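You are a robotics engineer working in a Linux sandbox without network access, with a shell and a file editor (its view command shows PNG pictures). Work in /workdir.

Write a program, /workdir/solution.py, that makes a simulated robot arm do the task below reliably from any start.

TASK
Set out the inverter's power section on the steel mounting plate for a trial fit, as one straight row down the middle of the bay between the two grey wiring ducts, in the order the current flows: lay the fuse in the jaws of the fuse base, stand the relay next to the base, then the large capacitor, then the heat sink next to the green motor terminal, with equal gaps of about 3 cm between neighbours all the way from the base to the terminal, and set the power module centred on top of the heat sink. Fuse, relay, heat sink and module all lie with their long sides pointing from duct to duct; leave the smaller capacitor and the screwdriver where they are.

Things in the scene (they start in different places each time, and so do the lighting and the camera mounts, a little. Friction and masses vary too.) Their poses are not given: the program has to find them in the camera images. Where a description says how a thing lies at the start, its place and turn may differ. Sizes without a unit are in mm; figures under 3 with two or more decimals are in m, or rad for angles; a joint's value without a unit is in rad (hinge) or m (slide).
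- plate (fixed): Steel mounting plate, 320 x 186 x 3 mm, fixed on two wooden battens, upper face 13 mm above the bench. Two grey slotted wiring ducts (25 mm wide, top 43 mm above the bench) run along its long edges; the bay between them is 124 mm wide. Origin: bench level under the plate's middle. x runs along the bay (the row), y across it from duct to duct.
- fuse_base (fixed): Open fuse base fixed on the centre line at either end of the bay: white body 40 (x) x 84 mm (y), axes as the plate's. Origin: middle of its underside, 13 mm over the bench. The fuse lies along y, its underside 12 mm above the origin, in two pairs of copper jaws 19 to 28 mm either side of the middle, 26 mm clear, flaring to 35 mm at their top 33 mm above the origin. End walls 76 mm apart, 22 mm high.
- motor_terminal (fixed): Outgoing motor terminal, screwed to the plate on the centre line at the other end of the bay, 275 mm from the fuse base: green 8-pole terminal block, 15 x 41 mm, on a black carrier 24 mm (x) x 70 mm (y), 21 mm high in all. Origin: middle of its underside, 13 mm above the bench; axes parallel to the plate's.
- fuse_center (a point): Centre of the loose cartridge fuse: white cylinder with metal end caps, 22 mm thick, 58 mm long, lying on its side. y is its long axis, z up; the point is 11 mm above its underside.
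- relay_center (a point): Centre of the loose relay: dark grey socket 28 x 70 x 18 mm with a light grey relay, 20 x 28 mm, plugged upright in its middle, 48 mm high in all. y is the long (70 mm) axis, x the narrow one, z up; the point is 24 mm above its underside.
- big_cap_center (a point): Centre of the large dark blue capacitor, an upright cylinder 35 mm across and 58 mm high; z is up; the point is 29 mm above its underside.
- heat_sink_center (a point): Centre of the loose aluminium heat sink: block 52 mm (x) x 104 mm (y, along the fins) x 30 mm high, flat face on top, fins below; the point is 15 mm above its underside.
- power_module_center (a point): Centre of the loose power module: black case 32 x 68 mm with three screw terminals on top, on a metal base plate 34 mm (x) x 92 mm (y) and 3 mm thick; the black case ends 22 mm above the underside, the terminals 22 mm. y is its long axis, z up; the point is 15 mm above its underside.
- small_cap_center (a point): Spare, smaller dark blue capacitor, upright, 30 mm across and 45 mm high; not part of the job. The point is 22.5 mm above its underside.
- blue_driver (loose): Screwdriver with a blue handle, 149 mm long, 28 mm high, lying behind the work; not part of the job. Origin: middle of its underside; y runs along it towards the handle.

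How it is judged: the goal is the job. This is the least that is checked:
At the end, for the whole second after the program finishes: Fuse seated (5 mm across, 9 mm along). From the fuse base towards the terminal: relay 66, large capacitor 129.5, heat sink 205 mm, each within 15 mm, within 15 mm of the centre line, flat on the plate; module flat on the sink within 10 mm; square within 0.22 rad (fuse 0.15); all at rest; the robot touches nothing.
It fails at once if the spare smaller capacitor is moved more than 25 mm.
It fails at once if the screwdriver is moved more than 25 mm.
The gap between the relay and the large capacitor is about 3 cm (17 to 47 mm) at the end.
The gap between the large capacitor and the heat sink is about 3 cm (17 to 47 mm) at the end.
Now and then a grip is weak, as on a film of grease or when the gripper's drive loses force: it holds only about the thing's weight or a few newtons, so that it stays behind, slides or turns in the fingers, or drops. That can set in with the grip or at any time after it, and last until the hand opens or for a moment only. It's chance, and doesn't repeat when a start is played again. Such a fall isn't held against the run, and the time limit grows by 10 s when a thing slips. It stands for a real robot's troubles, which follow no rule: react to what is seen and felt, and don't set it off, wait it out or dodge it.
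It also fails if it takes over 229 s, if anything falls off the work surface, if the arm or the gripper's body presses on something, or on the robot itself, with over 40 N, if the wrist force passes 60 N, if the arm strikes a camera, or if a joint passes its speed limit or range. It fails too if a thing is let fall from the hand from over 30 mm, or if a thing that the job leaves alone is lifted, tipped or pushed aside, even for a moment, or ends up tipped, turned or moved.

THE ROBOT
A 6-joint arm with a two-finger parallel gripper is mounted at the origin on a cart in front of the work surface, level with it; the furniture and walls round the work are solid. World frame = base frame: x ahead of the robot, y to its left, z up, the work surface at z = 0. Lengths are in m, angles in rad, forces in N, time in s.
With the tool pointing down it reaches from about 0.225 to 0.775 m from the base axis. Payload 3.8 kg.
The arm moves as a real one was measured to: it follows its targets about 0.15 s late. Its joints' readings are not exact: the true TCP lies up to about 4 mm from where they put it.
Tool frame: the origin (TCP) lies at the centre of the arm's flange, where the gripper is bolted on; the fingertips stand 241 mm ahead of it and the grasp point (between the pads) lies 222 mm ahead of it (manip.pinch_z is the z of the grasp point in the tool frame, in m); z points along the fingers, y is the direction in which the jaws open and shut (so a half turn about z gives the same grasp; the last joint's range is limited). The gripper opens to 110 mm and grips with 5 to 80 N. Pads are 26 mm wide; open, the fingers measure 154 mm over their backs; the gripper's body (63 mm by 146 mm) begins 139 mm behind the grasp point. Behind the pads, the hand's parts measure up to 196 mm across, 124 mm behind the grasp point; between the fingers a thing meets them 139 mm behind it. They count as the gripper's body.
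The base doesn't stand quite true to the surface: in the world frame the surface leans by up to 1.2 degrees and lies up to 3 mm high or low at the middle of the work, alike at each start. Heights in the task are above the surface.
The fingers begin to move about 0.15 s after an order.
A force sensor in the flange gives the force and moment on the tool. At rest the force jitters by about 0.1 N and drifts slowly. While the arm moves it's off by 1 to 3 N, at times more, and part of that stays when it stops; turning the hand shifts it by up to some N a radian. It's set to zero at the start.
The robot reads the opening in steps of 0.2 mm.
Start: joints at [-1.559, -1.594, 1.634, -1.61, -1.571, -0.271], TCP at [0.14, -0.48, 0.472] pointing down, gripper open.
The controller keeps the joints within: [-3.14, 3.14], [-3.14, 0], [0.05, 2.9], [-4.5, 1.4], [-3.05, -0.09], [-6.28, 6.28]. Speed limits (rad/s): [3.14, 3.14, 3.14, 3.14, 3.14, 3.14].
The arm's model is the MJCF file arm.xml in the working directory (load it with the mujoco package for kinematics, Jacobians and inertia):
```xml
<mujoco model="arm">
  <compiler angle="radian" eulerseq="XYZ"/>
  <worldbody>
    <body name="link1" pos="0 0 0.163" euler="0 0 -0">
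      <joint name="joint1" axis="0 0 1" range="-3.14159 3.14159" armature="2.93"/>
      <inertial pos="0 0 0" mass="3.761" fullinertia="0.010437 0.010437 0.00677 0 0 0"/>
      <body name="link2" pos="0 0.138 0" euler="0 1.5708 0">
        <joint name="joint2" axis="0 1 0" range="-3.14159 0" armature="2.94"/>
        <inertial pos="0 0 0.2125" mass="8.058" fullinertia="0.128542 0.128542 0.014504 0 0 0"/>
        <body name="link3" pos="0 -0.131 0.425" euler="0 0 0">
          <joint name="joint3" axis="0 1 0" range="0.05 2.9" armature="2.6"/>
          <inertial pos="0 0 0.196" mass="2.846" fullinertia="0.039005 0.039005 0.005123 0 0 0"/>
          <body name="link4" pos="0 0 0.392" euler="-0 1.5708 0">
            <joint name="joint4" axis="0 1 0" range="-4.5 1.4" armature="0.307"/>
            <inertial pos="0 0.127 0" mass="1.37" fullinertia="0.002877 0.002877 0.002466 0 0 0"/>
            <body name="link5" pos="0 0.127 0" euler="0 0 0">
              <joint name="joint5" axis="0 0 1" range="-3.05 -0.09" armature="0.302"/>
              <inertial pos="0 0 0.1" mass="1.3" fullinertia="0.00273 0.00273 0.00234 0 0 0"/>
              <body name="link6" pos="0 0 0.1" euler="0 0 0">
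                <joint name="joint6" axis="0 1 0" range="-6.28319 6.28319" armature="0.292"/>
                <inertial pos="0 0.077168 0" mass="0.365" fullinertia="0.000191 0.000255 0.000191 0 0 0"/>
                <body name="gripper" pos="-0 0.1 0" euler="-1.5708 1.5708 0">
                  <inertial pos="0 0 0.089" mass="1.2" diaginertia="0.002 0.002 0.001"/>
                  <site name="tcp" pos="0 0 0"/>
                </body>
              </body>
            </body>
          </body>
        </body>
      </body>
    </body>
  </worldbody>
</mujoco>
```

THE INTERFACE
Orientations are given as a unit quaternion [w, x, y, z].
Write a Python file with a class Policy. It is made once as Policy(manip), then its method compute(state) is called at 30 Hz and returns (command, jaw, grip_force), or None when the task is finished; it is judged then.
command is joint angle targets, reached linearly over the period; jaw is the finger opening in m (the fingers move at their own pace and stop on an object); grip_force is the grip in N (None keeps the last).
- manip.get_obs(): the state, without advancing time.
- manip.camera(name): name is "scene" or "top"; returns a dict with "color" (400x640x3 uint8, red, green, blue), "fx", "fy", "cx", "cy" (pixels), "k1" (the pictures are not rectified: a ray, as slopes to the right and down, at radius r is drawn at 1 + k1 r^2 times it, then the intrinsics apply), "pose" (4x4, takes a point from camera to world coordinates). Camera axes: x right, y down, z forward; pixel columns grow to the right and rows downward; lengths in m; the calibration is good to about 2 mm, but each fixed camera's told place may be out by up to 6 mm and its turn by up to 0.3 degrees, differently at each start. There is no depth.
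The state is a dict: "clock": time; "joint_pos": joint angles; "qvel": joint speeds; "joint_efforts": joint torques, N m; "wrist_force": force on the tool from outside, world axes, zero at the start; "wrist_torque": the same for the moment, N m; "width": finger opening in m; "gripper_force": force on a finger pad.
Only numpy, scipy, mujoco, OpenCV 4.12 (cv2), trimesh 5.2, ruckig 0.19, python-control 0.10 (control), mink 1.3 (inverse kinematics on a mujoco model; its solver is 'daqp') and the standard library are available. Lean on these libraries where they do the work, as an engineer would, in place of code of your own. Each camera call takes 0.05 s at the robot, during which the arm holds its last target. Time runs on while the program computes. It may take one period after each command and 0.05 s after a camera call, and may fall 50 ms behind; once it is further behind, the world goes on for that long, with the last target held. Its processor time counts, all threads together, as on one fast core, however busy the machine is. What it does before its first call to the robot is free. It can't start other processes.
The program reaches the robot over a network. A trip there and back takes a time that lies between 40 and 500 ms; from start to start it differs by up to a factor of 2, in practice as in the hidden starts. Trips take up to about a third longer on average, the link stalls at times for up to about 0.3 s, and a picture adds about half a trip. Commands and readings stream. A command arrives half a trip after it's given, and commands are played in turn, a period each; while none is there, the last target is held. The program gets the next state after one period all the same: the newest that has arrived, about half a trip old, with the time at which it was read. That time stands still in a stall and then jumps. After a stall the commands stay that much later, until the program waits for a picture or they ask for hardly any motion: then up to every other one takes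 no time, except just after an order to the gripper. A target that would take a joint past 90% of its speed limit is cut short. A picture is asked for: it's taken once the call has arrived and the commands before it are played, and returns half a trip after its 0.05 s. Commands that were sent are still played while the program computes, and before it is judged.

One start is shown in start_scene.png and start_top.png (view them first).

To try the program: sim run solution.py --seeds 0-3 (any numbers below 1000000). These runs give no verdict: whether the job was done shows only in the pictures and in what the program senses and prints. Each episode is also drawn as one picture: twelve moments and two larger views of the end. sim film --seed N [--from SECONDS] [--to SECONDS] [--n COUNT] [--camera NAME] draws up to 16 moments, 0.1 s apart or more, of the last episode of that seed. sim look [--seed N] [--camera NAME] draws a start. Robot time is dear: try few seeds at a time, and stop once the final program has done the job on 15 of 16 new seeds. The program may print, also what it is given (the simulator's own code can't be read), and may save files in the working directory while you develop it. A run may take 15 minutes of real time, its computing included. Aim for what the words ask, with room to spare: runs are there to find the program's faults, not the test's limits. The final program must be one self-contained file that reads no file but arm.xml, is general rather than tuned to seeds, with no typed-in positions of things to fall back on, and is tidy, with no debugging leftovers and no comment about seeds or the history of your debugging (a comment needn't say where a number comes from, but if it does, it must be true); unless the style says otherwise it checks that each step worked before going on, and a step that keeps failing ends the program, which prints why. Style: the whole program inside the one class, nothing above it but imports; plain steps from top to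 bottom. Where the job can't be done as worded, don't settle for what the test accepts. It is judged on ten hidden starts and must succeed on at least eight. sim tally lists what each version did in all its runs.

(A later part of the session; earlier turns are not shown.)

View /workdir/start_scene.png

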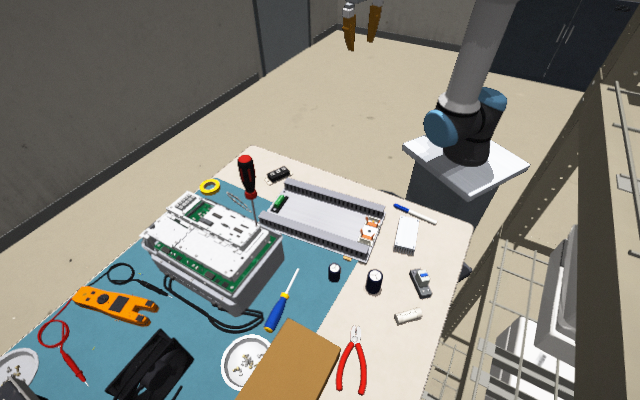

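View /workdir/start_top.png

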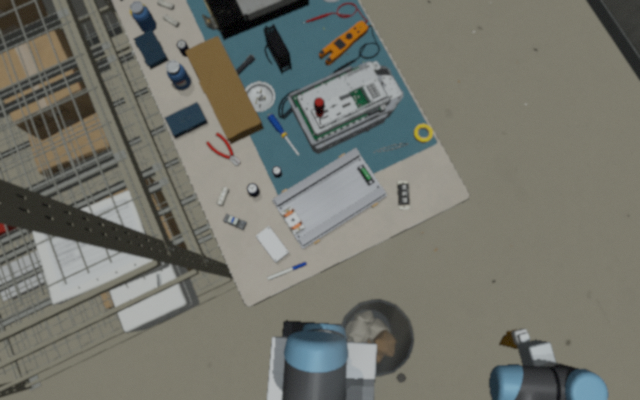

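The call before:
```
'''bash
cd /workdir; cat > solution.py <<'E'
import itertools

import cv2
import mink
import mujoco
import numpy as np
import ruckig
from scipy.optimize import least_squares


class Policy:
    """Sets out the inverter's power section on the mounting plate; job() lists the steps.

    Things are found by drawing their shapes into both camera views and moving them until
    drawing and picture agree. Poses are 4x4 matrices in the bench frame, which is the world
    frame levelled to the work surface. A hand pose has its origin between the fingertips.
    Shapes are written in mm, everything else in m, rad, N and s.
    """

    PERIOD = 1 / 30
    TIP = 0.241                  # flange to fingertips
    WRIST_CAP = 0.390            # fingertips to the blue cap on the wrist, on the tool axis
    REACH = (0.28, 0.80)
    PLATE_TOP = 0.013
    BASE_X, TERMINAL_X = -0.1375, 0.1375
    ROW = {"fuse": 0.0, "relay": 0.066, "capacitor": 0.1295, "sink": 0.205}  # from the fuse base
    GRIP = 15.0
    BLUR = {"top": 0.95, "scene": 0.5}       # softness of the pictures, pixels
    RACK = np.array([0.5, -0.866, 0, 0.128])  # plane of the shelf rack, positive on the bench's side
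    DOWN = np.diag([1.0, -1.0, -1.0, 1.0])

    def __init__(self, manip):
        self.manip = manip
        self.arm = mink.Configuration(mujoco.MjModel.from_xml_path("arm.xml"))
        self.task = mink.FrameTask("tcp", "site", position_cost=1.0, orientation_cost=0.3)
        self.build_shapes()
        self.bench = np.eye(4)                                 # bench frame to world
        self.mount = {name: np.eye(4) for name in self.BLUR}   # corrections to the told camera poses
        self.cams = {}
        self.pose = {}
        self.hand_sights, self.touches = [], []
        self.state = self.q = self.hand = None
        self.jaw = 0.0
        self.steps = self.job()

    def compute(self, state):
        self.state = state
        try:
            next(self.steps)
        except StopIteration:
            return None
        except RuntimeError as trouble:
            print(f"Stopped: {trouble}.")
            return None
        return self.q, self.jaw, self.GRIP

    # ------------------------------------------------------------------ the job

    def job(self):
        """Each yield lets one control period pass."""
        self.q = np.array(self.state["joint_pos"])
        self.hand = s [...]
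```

```text
0  fuse 0.51/0.50 q0.44 d3 rela 0.50/0.41 q0.05 d3 capa 0.51/0.44 q-0.42 d16 spar 0.49/0.00 q-0.99 d4 sink 0.68/0.50 q0.45 d1 modu 0.60/0.40 q0.32 d3 t 1.8 2.4 1.0
1  fuse 0.51/0.49 q0.20 d14 rela 0.58/0.44 q0.20 d5 capa 0.65/0.38 q-0.09 d4 spar 0.47/0.36 q-0.99 d6 sink 0.55/0.47 q0.08 d9 modu 0.66/0.42 q0.14 d5 t 1.6 2.4 0.9
2  fuse 0.54/0.52 q0.16 d6 rela 0.51/0.38 q0.35 d5 capa 0.57/0.39 q0.11 d8 spar 0.53/0.45 q-0.99 d10 sink 0.62/0.48 q0.78 d21 modu 0.47/0.44 q-0.30 d6 t 1.7 2.4 1.0
3  fuse 0.54/0.49 q0.87 d6 rela 0.54/0.37 q0.40 d3 capa 0.53/0.31 q-0.30 d3 spar 0.43/0.35 q-0.99 d5 sink 0.59/0.46 q0.34 d2 modu 0.46/0.43 q-0.12 d2 t 1.8 2.4 1.0
4  fuse 0.49/0.48 q-0.16 d2 rela 0.59/0.44 q0.29 d6 capa 0.58/0.33 q0.40 d17 spar 0.40/0.34 q-0.99 d6 sink 0.64/0.47 q0.78 d20 modu 0.65/0.45 q0.62 d6 t 1.8 2.5 0.9
5  fuse 0.50/0.44 q0.09 d3 rela 0.68/0.45 q0.38 d5 capa 0.65/0.32 q0.38 d6 spar 0.39/0.36 q-0.98 d8 sink 0.72/0.47 q0.83 d4 modu 0.59/0.43 q0.09 d5 t 1.8 2.5 1.2
6  fuse 0.58/0.55 q0.91 d9 rela 0.65/0.43 q0.63 d8 capa 0.64/0.37 q0.56 d10 spar 0.41/0.40 q-0.99 d7 sink 0.64/0.47 q0.68 d6 modu 0.62/0.41 q0.29 d7 t 1.7 2.4 1.1
7  fuse 0.49/0.47 q0.28 d6 rela 0.58/0.33 q0.28 d1 capa 0.44/0.37 q-0.23 d3 spar 0.49/0.37 q-0.99 d2 sink 0.51/0.50 q0.48 d15 modu 0.62/0.42 q0.25 d1 t 1.8 2.5 1.0
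8  fuse 0.53/0.45 q0.56 d18 rela 0.69/0.36 q0.63 d12 capa 0.34/0.26 q-0.50 d5 spar 0.61/0.39 q-0.98 d9 sink 0.78/0.00 q0.93 d13 modu 0.78/0.45 q0.60 d7 t 1.7 2.5 0.9
9  fuse 0.48/0.48 q0.78 d5 rela 0.58/0.47 q0.60 d16 capa 0.57/0.00 q-0.35 d5 spar 0.49/0.00 q-0.99 d5 sink 0.82/0.47 q0.89 d4 modu 0.63/0.42 q0.36 d6 t 1.8 2.4 1.0
10  fuse 0.63/0.47 q0.78 d4 rela 0.64/0.00 q0.74 d9 capa 0.85/0.00 q0.64 d2 spar 0.65/0.00 q-0.98 d4 sink 0.88/0.54 q0.95 d5 modu 0.64/0.45 q0.53 d7 t 1.7 2.6 0.9
11  fuse 0.53/0.44 q0.78 d17 rela 0.47/0.44 q-0.06 d10 capa 0.37/0.36 q-0.46 d9 spar 0.46/0.40 q-0.98 d8 sink 0.55/0.48 q0.81 d19 modu 0.56/0.45 q-0.17 d9 t 1.8 2.5 1.1
12  fuse 0.51/0.50 q0.68 d5 rela 0.62/0.44 q0.31 d15 capa 0.65/0.44 q0.45 d8 spar 0.50/0.00 q-0.98 d15 sink 0.77/0.49 q0.81 d17 modu 0.68/0.42 q0.40 d15 t 1.7 2.4 0.9
13  fuse 0.53/0.52 q0.87 d13 rela 0.73/0.38 q0.50 d4 capa 0.60/0.28 q-0.27 d5 spar 0.48/0.31 q-0.98 d16 sink 0.66/0.50 q0.79 d15 modu 0.40/0.38 q-0.38 d3 t 1.7 2.5 1.0
14  fuse 0.45/0.44 q0.16 d5 rela 0.48/0.45 q-0.15 d4 capa 0.60/0.27 q-0.09 d3 spar 0.50/0.30 q-0.99 d4 sink 0.76/0.46 q0.82 d14 modu 0.61/0.45 q-0.22 d10 t 1.7 2.5 1.1
15  fuse 0.48/0.47 q-0.07 d17 rela 0.55/0.00 q0.57 d8 capa 0.57/0.00 q-0.20 d6 spar 0.42/0.00 q-0.99 d5 sink 0.58/0.54 q0.84 d17 modu 0.71/0.43 q0.39 d4 t 1.8 2.5 1.1
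16  fuse 0.56/0.51 q0.79 d21 rela 0.69/0.38 q0.37 d17 capa 0.72/0.00 q0.75 d18 spar 0.40/0.00 q-0.99 d19 sink 0.73/0.45 q0.69 d25 modu 0.66/0.46 q0.12 d16 t 1.8 2.6 1.0
17  fuse 0.57/0.53 q0.62 d14 rela 0.62/0.48 q0.41 d9 capa 0.56/0.00 q-0.23 d9 spar 0.44/0.00 q-0.98 d13 sink 0.72/0.48 q0.68 d7 modu 0.64/0.41 q0.49 d7 t 1.7 2.5 1.0
18  fuse 0.58/0.43 q0.56 d21 rela 0.54/0.45 q-0.15 d5 capa 0.56/0.00 q0.02 d5 spar 0.46/0.00 q-0.98 d16 sink 0.78/0.44 q0.77 d3 modu 0.58/0.44 q0.22 d6 t 1.7 2.5 1.1
19  fuse 0.56/0.52 q0.69 d13 rela 0.56/0.00 q0.35 d10 capa 0.66/0.45 q0.62 d7 spar 0.46/0.00 q-0.98 d14 sink 0.69/0.51 q0.80 d5 modu 0.60/0.43 q-0.38 d11 t 1.9 2.5 1.1
20  fuse 0.69/0.64 q0.73 d10 rela 0.53/0.49 q0.80 d11 capa 0.54/0.48 q0.33 d14 spar 0.51/0.00 q-0.98 d11 sink 0.67/0.60 q0.84 d24 modu 0.51/0.49 q0.17 d18 t 1.7 2.6 1.1
21  fuse 0.54/0.48 q0.06 d8 rela 0.71/0.48 q0.49 d5 capa 0.61/0.00 q0.03 d5 spar 0.48/0.45 q-0.99 d4 sink 0.82/0.50 q0.86 d6 modu 0.41/0.00 q-0.19 d4 t 1.6 2.5 1.1
22  fuse 0.52/0.43 q0.26 d8 rela 0.62/0.41 q0.37 d4 capa 0.64/0.00 q0.51 d9 spar 0.44/0.00 q-0.99 d4 sink 0.55/0.50 q0.63 d5 modu 0.56/0.39 q-0.05 d4 t 1.9 2.6 1.0
23  fuse 0.54/0.54 q0.80 d17 rela 0.50/0.44 q0.59 d17 capa 0.65/0.42 q0.08 d5 spar 0.53/0.41 q-0.98 d12 sink 0.68/0.48 q0.84 d6 modu 0.66/0.41 q0.53 d7 t 1.7 2.5 1.1
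24  fuse 0.50/0.49 q0.28 d1 rela 0.63/0.34 q0.19 d3 capa 0.58/0.00 q0.01 d4 spar 0.47/0.36 q-0.98 d12 sink 0.70/0.50 q0.86 d14 modu 0.59/0.42 q-0.03 d5 t 1.7 2.5 1.0
25  fuse 0.52/0.52 q0.59 d1 rela 0.62/0.44 q0.53 d6 capa 0.60/0.38 q-0.12 d4 spar 0.49/0.00 q-0.99 d8 sink 0.70/0.49 q0.78 d6 modu 0.51/0.46 q0.36 d5 t 1.8 2.5 1.1
26  fuse 0.60/0.51 q0.68 d9 rela 0.59/0.46 q-0.12 d7 capa 0.55/0.00 q-0.22 d2 spar 0.43/0.32 q-0.99 d5 sink 0.59/0.51 q0.64 d13 modu 0.60/0.45 q0.08 d2 t 1.7 2.5 1.0
27  fuse 0.57/0.50 q0.81 d7 rela 0.59/0.41 q0.49 d2 capa 0.70/0.00 q0.56 d3 spar 0.49/0.00 q-0.99 d2 sink 0.72/0.50 q0.72 d3 modu 0.63/0.46 q0.15 d2 t 1.9 2.7 1.1
28  fuse 0.55/0.50 q0.44 d10 rela 0.64/0.00 q0.30 d7 capa 0.64/0.00 q0.14 d5 spar 0.49/0.00 q-0.99 d15 sink 0.84/0.48 q0.90 d6 modu 0.58/0.43 q0.06 d4 t 1.7 2.5 0.9
29  fuse 0.62/0.54 q0.71 d22 rela 0.72/0.42 q0.54 d20 capa 0.54/0.00 q-0.17 d22 spar 0.48/0.00 q-0.98 d21 sink 0.84/0.48 q0.93 d20 modu 0.72/0.44 q0.63 d19 t 1.8 2.4 1.0
30  fuse 0.48/0.47 q0.64 d17 rela 0.54/0.48 q0.31 d4 capa 0.57/0.30 q0.18 d5 spar 0.44/0.00 q-0.99 d6 sink 0.74/0.45 q0.89 d10 modu 0.62/0.45 q0.05 d1 t 1.6 2.4 1.0
31  fuse 0.58/0.43 q0.65 d8 rela 0.59/0.41 q0.12 d2 capa 0.63/0.37 q0.03 d7 spar 0.44/0.41 q-0.99 d15 sink 0.77/0.47 q0.79 d15 modu 0.69/0.44 q0.55 d4 t 1.8 2.7 1.0
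32  fuse 0.51/0.42 q0.44 d2 rela 0.66/0.51 q0.41 d4 capa 0.54/0.00 q-0.05 d4 spar 0.49/0.00 q-0.99 d6 sink 0.50/0.42 q0.66 d2 modu 0.66/0.42 q0.39 d5 t 1.8 2.7 0.9
33  fuse 0.57/0.48 q0.85 d11 rela 0.54/0.43 q0.16 d3 capa 0.64/0.00 q0.46 d7 spar 0.52/0.36 q-0.99 d2 sink 0.61/0.47 q0.56 d3 modu 0.61/0.36 q0.43 d14 t 1.8 2.5 1.0
34  fuse 0.46/0.46 q0.74 d7 rela 0.66/0.00 q0.78 d10 capa 0.61/0.00 q-0.09 d16 spar 0.35/0.00 q-0.98 d16 sink 0.81/0.46 q0.98 d7 modu 0.60/0.39 q0.25 d21 t 1.7 2.5 1.0
35  fuse 0.56/0.49 q0.70 d10 rela 0.50/0.47 q0.22 d4 capa 0.52/0.00 q0.10 d4 spar 0.38/0.00 q-0.98 d13 sink 0.58/0.47 q0.55 d2 modu 0.47/0.42 q0.09 d6 t 1.7 2.5 1.1
36  fuse 0.51/0.48 q0.25 d32 rela 0.49/0.47 q-0.04 d14 capa 0.66/0.00 q0.10 d14 spar 0.42/0.36 q-0.30 d14 sink 0.63/0.45 q0.66 d16 modu 0.52/0.41 q0.15 d14 t 1.7 2.4 1.0
37  fuse 0.63/0.51 q0.89 d4 rela 0.57/0.43 q0.20 d5 capa 0.54/0.00 q-0.08 d7 spar 0.45/0.00 q-0.99 d17 sink 0.69/0.48 q0.74 d18 modu 0.67/0.43 q0.28 d1 t 1.7 2.5 1.0
38  fuse 0.58/0.51 q0.76 d9 rela 0.54/0.00 q0.24 d13 capa 0.59/0.00 q0.23 d7 spar 0.43/0.00 q-0.99 d6 sink 0.77/0.55 q0.89 d11 modu 0.63/0.43 q0.39 d12 t 1.8 2.5 1.0
39  fuse 0.55/0.49 q-0.21 d14 rela 0.50/0.43 q0.16 d17 capa 0.65/0.38 q0.49 d14 spar 0.45/0.40 q-0.98 d7 sink 0.71/0.53 q0.55 d12 modu 0.63/0.40 q0.36 d17 t 1.8 2.6 0.9
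40  fuse 0.70/0.56 q0.83 d9 rela 0.68/0.46 q0.66 d9 capa 0.60/0.00 q-0.31 d5 spar 0.51/0.00 q-0.98 d5 sink 0.76/0.51 q0.70 d9 modu 0.61/0.44 q-0.08 d6 t 1.7 2.7 1.2
41  fuse 0.61/0.51 q0.60 d7 rela 0.52/0.45 q0.06 d5 capa 0.65/0.36 q0.66 d9 spar 0.43/0.36 q-0.98 d13 sink 0.63/0.50 q0.71 d19 modu 0.60/0.45 q0.14 d6 t 1.7 2.5 0.9
42  fuse 0.52/0.50 q-0.00 d11 rela 0.57/0.52 q0.06 d4 capa 0.61/0.00 q-0.15 d7 spar 0.42/0.41 q-0.98 d15 sink 0.77/0.53 q0.78 d13 modu 0.62/0.41 q0.22 d5 t 1.7 2.5 1.0
43  fuse 0.53/0.50 q0.03 d6 rela 0.62/0.36 q0.63 d10 capa 0.52/0.33 q-0.29 d8 spar 0.43/0.34 q-0.99 d13 sink 0.64/0.46 q0.87 d10 modu 0.60/0.47 q0.14 d9 t 1.6 2.5 1.0
44  fuse 0.56/0.48 q0.41 d8 rela 0.64/0.35 q0.74 d4 capa 0.55/0.00 q0.11 d3 spar 0.46/0.00 q-0.99 d8 sink 0.61/0.49 q0.53 d0 modu 0.57/0.44 q0.28 d3 t 1.8 2.5 0.9
45  fuse 0.60/0.51 q0.71 d5 rela 0.44/0.39 q0.15 d2 capa 0.52/0.00 q0.07 d1 spar 0.47/0.38 q-0.98 d11 sink 0.73/0.00 q0.88 d13 modu 0.57/0.43 q0.38 d2 t 1.7 2.6 1.0
46  fuse 0.53/0.48 q-0.06 d9 rela 0.61/0.00 q0.31 d9 capa 0.63/0.00 q0.53 d5 spar 0.45/0.00 q-0.99 d7 sink 0.75/0.48 q0.86 d9 modu 0.64/0.41 q0.34 d5 t 1.6 2.5 1.0
47  fuse 0.49/0.49 q-0.11 d4 rela 0.52/0.33 q0.79 d28 capa 0.61/0.00 q-0.23 d3 spar 0.56/0.42 q-0.97 d11 sink 0.70/0.48 q0.91 d12 modu 0.60/0.44 q0.18 d4 t 1.8 2.6 1.1
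48  fuse 0.53/0.47 q0.84 d16 rela 0.61/0.40 q0.25 d2 capa 0.59/0.00 q-0.00 d5 spar 0.45/0.43 q-0.99 d5 sink 0.67/0.47 q0.62 d10 modu 0.66/0.44 q0.34 d2 t 1.7 2.5 1.1
49  fuse 0.51/0.46 q-0.16 d8 rela 0.62/0.00 q0.41 d11 capa 0.56/0.00 q-0.16 d12 spar 0.54/0.41 q-0.98 d16 sink 0.61/0.43 q0.65 d16 modu 0.67/0.50 q0.38 d14 t 1.8 2.5 1.1
50  fuse 0.50/0.50 q0.84 d7 rela 0.54/0.43 q0.06 d8 capa 0.56/0.00 q0.54 d7 spar 0.45/0.00 q-0.99 d7 sink 0.62/0.50 q0.44 d2 modu 0.51/0.48 q-0.22 d16 t 1.7 2.5 1.1
51  fuse 0.48/0.45 q0.09 d8 rela 0.49/0.44 q0.26 d3 capa 0.51/0.00 q-0.46 d4 spar 0.37/0.31 q-0.99 d5 sink 0.81/0.47 q0.87 d2 modu 0.72/0.46 q0.58 d2 t 1.7 2.5 0.9
52  fuse 0.70/0.54 q0.67 d16 rela 0.51/0.46 q0.64 d2 capa 0.70/0.33 q0.49 d5 spar 0.51/0.37 q-0.99 d3 sink 0.80/0.50 q0.84 d10 modu 0.66/0.45 q0.44 d2 t 1.8 2.5 1.1
53  fuse 0.64/0.55 q0.73 d9 rela 0.63/0.37 q0.21 d5 capa 0.69/0.00 q0.46 d16 spar 0.38/0.34 q-0.99 d6 sink 0.73/0.50 q0.73 d3 modu 0.61/0.46 q0.01 d6 t 1.6 2.5 1.0
54  fuse 0.47/0.46 q0.79 d8 rela 0.60/0.46 q0.53 d13 capa 0.54/0.00 q-0.20 d4 spar 0.43/0.32 q-0.98 d12 sink 0.64/0.49 q0.91 d3 modu 0.62/0.45 q-0.08 d5 t 1.7 2.5 0.9
55  fuse 0.59/0.54 q0.74 d4 rela 0.59/0.37 q0.23 d5 capa 0.68/0.36 q0.31 d7 spar 0.45/0.38 q-0.99 d7 sink 0.71/0.48 q0.70 d6 modu 0.71/0.46 q0.56 d4 t 1.7 2.6 1.1
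56  fuse 0.55/0.47 q0.68 d8 rela 0.45/0.37 q0.37 d5 capa 0.67/0.00 q0.43 d7 spar 0.45/0.00 q-0.98 d15 sink 0.82/0.48 q0.88 d4 modu 0.64/0.40 q0.45 d6 t 1.7 2.4 1.0
57  fuse 0.47/0.45 q0.75 d22 rela 0.68/0.44 q0.40 d26 capa 0.52/0.41 q-0.15 d24 spar 0.46/0.00 q-0.98 d31 sink 0.85/0.44 q0.90 d22 modu 0.66/0.42 q0.44 d25 t 1.7 2.5 1.1
58  fuse 0.55/0.50 q0.96 d5 rela 0.58/0.48 q0.20 d4 capa 0.50/0.31 q-0.20 d2 spar 0.41/0.35 q-0.99 d13 sink 0.57/0.48 q0.42 d4 modu 0.63/0.41 q0.34 d12 t 1.7 2.5 1.1
59  fuse 0.53/0.48 q0.39 d3 rela 0.58/0.43 q0.16 d5 capa 0.59/0.00 q-0.06 d6 spar 0.40/0.00 q-0.99 d6 sink 0.65/0.48 q0.53 d10 modu 0.70/0.44 q0.51 d4 t 1.7 2.5 0.9
60  fuse 0.51/0.49 q-0.17 d17 rela 0.51/0.45 q0.18 d6 capa 0.58/0.37 q0.28 d9 spar 0.39/0.38 q-0.99 d9 sink 0.61/0.53 q0.84 d5 modu 0.57/0.41 q0.30 d11 t 1.6 2.5 1.0
61  fuse 0.45/0.42 q0.21 d4 rela 0.62/0.44 q0.53 d4 capa 0.61/0.00 q0.55 d5 spar 0.42/0.00 q-0.99 d18 sink 0.57/0.49 q0.48 d1 modu 0.59/0.45 q0.20 d4 t 1.6 2.5 1.0
62  fuse 0.55/0.51 q0.85 d10 rela 0.64/0.46 q0.41 d6 capa 0.54/0.00 q-0.15 d2 spar 0.49/0.00 q-0.99 d5 sink 0.55/0.51 q0.31 d2 modu 0.67/0.42 q0.48 d3 t 1.8 2.4 1.1
63  fuse 0.53/0.52 q0.07 d5 rela 0.60/0.00 q0.34 d2 capa 0.65/0.00 q0.02 d3 spar 0.46/0.00 q-0.99 d5 sink 0.71/0.51 q0.81 d6 modu 0.60/0.40 q0.13 d4 t 1.8 2.4 0.9
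64  fuse 0.53/0.50 q0.56 d6 rela 0.67/0.36 q0.31 d7 capa 0.52/0.00 q0.40 d8 spar 0.45/0.00 q-0.99 d5 sink 0.64/0.46 q0.81 d9 modu 0.61/0.44 q0.05 d9 t 1.8 2.5 1.1
65  fuse 0.49/0.48 q0.43 d5 rela 0.58/0.44 q0.63 d8 capa 0.58/0.43 q-0.11 d8 spar 0.44/0.00 q-0.99 d12 sink 0.77/0.00 q0.79 d7 modu 0.60/0.41 q-0.01 d6 t 1.7 2.6 1.3
66  fuse 0.49/0.47 q-0.07 d8 rela 0.51/0.45 q0.48 d8 capa 0.56/0.32 q-0.09 d8 spar 0.43/0.36 q-0.98 d16 sink 0.61/0.48 q0.82 d14 modu 0.42/0.40 q-0.06 d7 t 1.8 2.5 1.1
67  fuse 0.52/0.51 q0.84 d12 rela 0.51/0.44 q-0.07 d3 capa 0.62/0.39 q0.10 d4 spar 0.51/0.40 q-0.99 d8 sink 0.66/0.51 q0.68 d3 modu 0.46/0.43 q0.03 d7 t 1.6 2.5 0.9
68  fuse 0.53/0.50 q0.93 d16 rela 0.55/0.37 q0.52 d6 capa 0.56/0.00 q0.06 d4 spar 0.41/0.00 q-0.99 d6 sink 0.59/0.51 q0.79 d19 modu 0.58/0.41 q0.27 d5 t 1.7 2.5 1.1
69  fuse 0.51/0.50 q0.27 d11 rela 0.52/0.33 q0.43 d2 capa 0.32/0.00 q-0.77 d5 spar 0.39/0.33 q-0.98 d13 sink 0.70/0.50 q0.60 d10 modu 0.56/0.46 q-0.15 d3 t 1.7 2.5 1.1
70  fuse 0.46/0.46 q0.05 d17 rela 0.41/0.36 q0.16 d11 capa 0.54/0.00 q-0.37 d10 spar 0.43/0.41 q-0.99 d8 sink 0.66/0.52 q0.85 d3 modu 0.66/0.42 q0.48 d8 t 1.8 2.5 1.0
71  fuse 0.50/0.47 q0.27 d14 rela 0.65/0.00 q0.57 d14 capa 0.64/0.00 q-0.33 d1 spar 0.42/0.39 q-0.46 d5 sink 0.68/0.46 q0.58 d4 modu 0.49/0.42 q-0.09 d2 t 1.7 2.4 1.0
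72  fuse 0.47/0.46 q0.52 d9 rela 0.71/0.38 q0.81 d3 capa 0.65/0.40 q0.68 d6 spar 0.62/0.00 q-0.99 d3 sink 0.74/0.55 q0.90 d5 modu 0.76/0.50 q0.66 d2 t 1.7 2.5 1.0
73  fuse 0.54/0.44 q0.62 d5 rela 0.61/0.39 q0.41 d10 capa 0.59/0.35 q0.38 d10 spar 0.43/0.42 q-0.99 d10 sink 0.66/0.47 q0.79 d18 modu 0.60/0.44 q0.39 d11 t 1.8 2.4 1.0
74  fuse 0.53/0.46 q0.79 d5 rela 0.57/0.00 q0.38 d4 capa 0.60/0.00 q-0.27 d1 spar 0.46/0.00 q-0.99 d3 sink 0.79/0.47 q0.76 d3 modu 0.67/0.43 q0.48 d2 t 1.7 2.4 1.1
75  fuse 0.53/0.41 q0.40 d5 rela 0.60/0.44 q0.30 d6 capa 0.61/0.35 q-0.26 d6 spar 0.45/0.43 q-0.99 d7 sink 0.70/0.49 q0.58 d23 modu 0.62/0.45 q0.28 d3 t 1.7 2.5 1.0
76  fuse 0.58/0.54 q0.90 d3 rela 0.54/0.35 q0.17 d3 capa 0.58/0.00 q0.16 d3 spar 0.48/0.00 q-0.99 d3 sink 0.71/0.49 q0.86 d2 modu 0.56/0.39 q0.30 d3 t 1.7 2.5 0.9
77  fuse 0.55/0.51 q0.69 d10 rela 0.52/0.40 q0.24 d3 capa 0.67/0.00 q0.71 d3 spar 0.48/0.00 q-0.99 d4 sink 0.57/0.47 q0.17 d4 modu 0.59/0.47 q0.30 d2 t 1.6 2.4 0.9
78  fuse 0.56/0.45 q-0.20 d11 rela 0.51/0.45 q0.21 d10 capa 0.48/0.30 q-0.28 d6 spar 0.38/0.33 q-0.99 d10 sink 0.62/0.48 q0.67 d10 modu 0.52/0.44 q0.16 d6 t 1.7 2.4 1.0
79  fuse 0.52/0.50 q0.49 d7 rela 0.59/0.41 q0.23 d5 capa 0.63/0.00 q0.58 d6 spar 0.44/0.00 q-0.99 d5 sink 0.71/0.53 q0.56 d5 modu 0.69/0.43 q0.45 d6 t 1.8 2.5 1.0
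```

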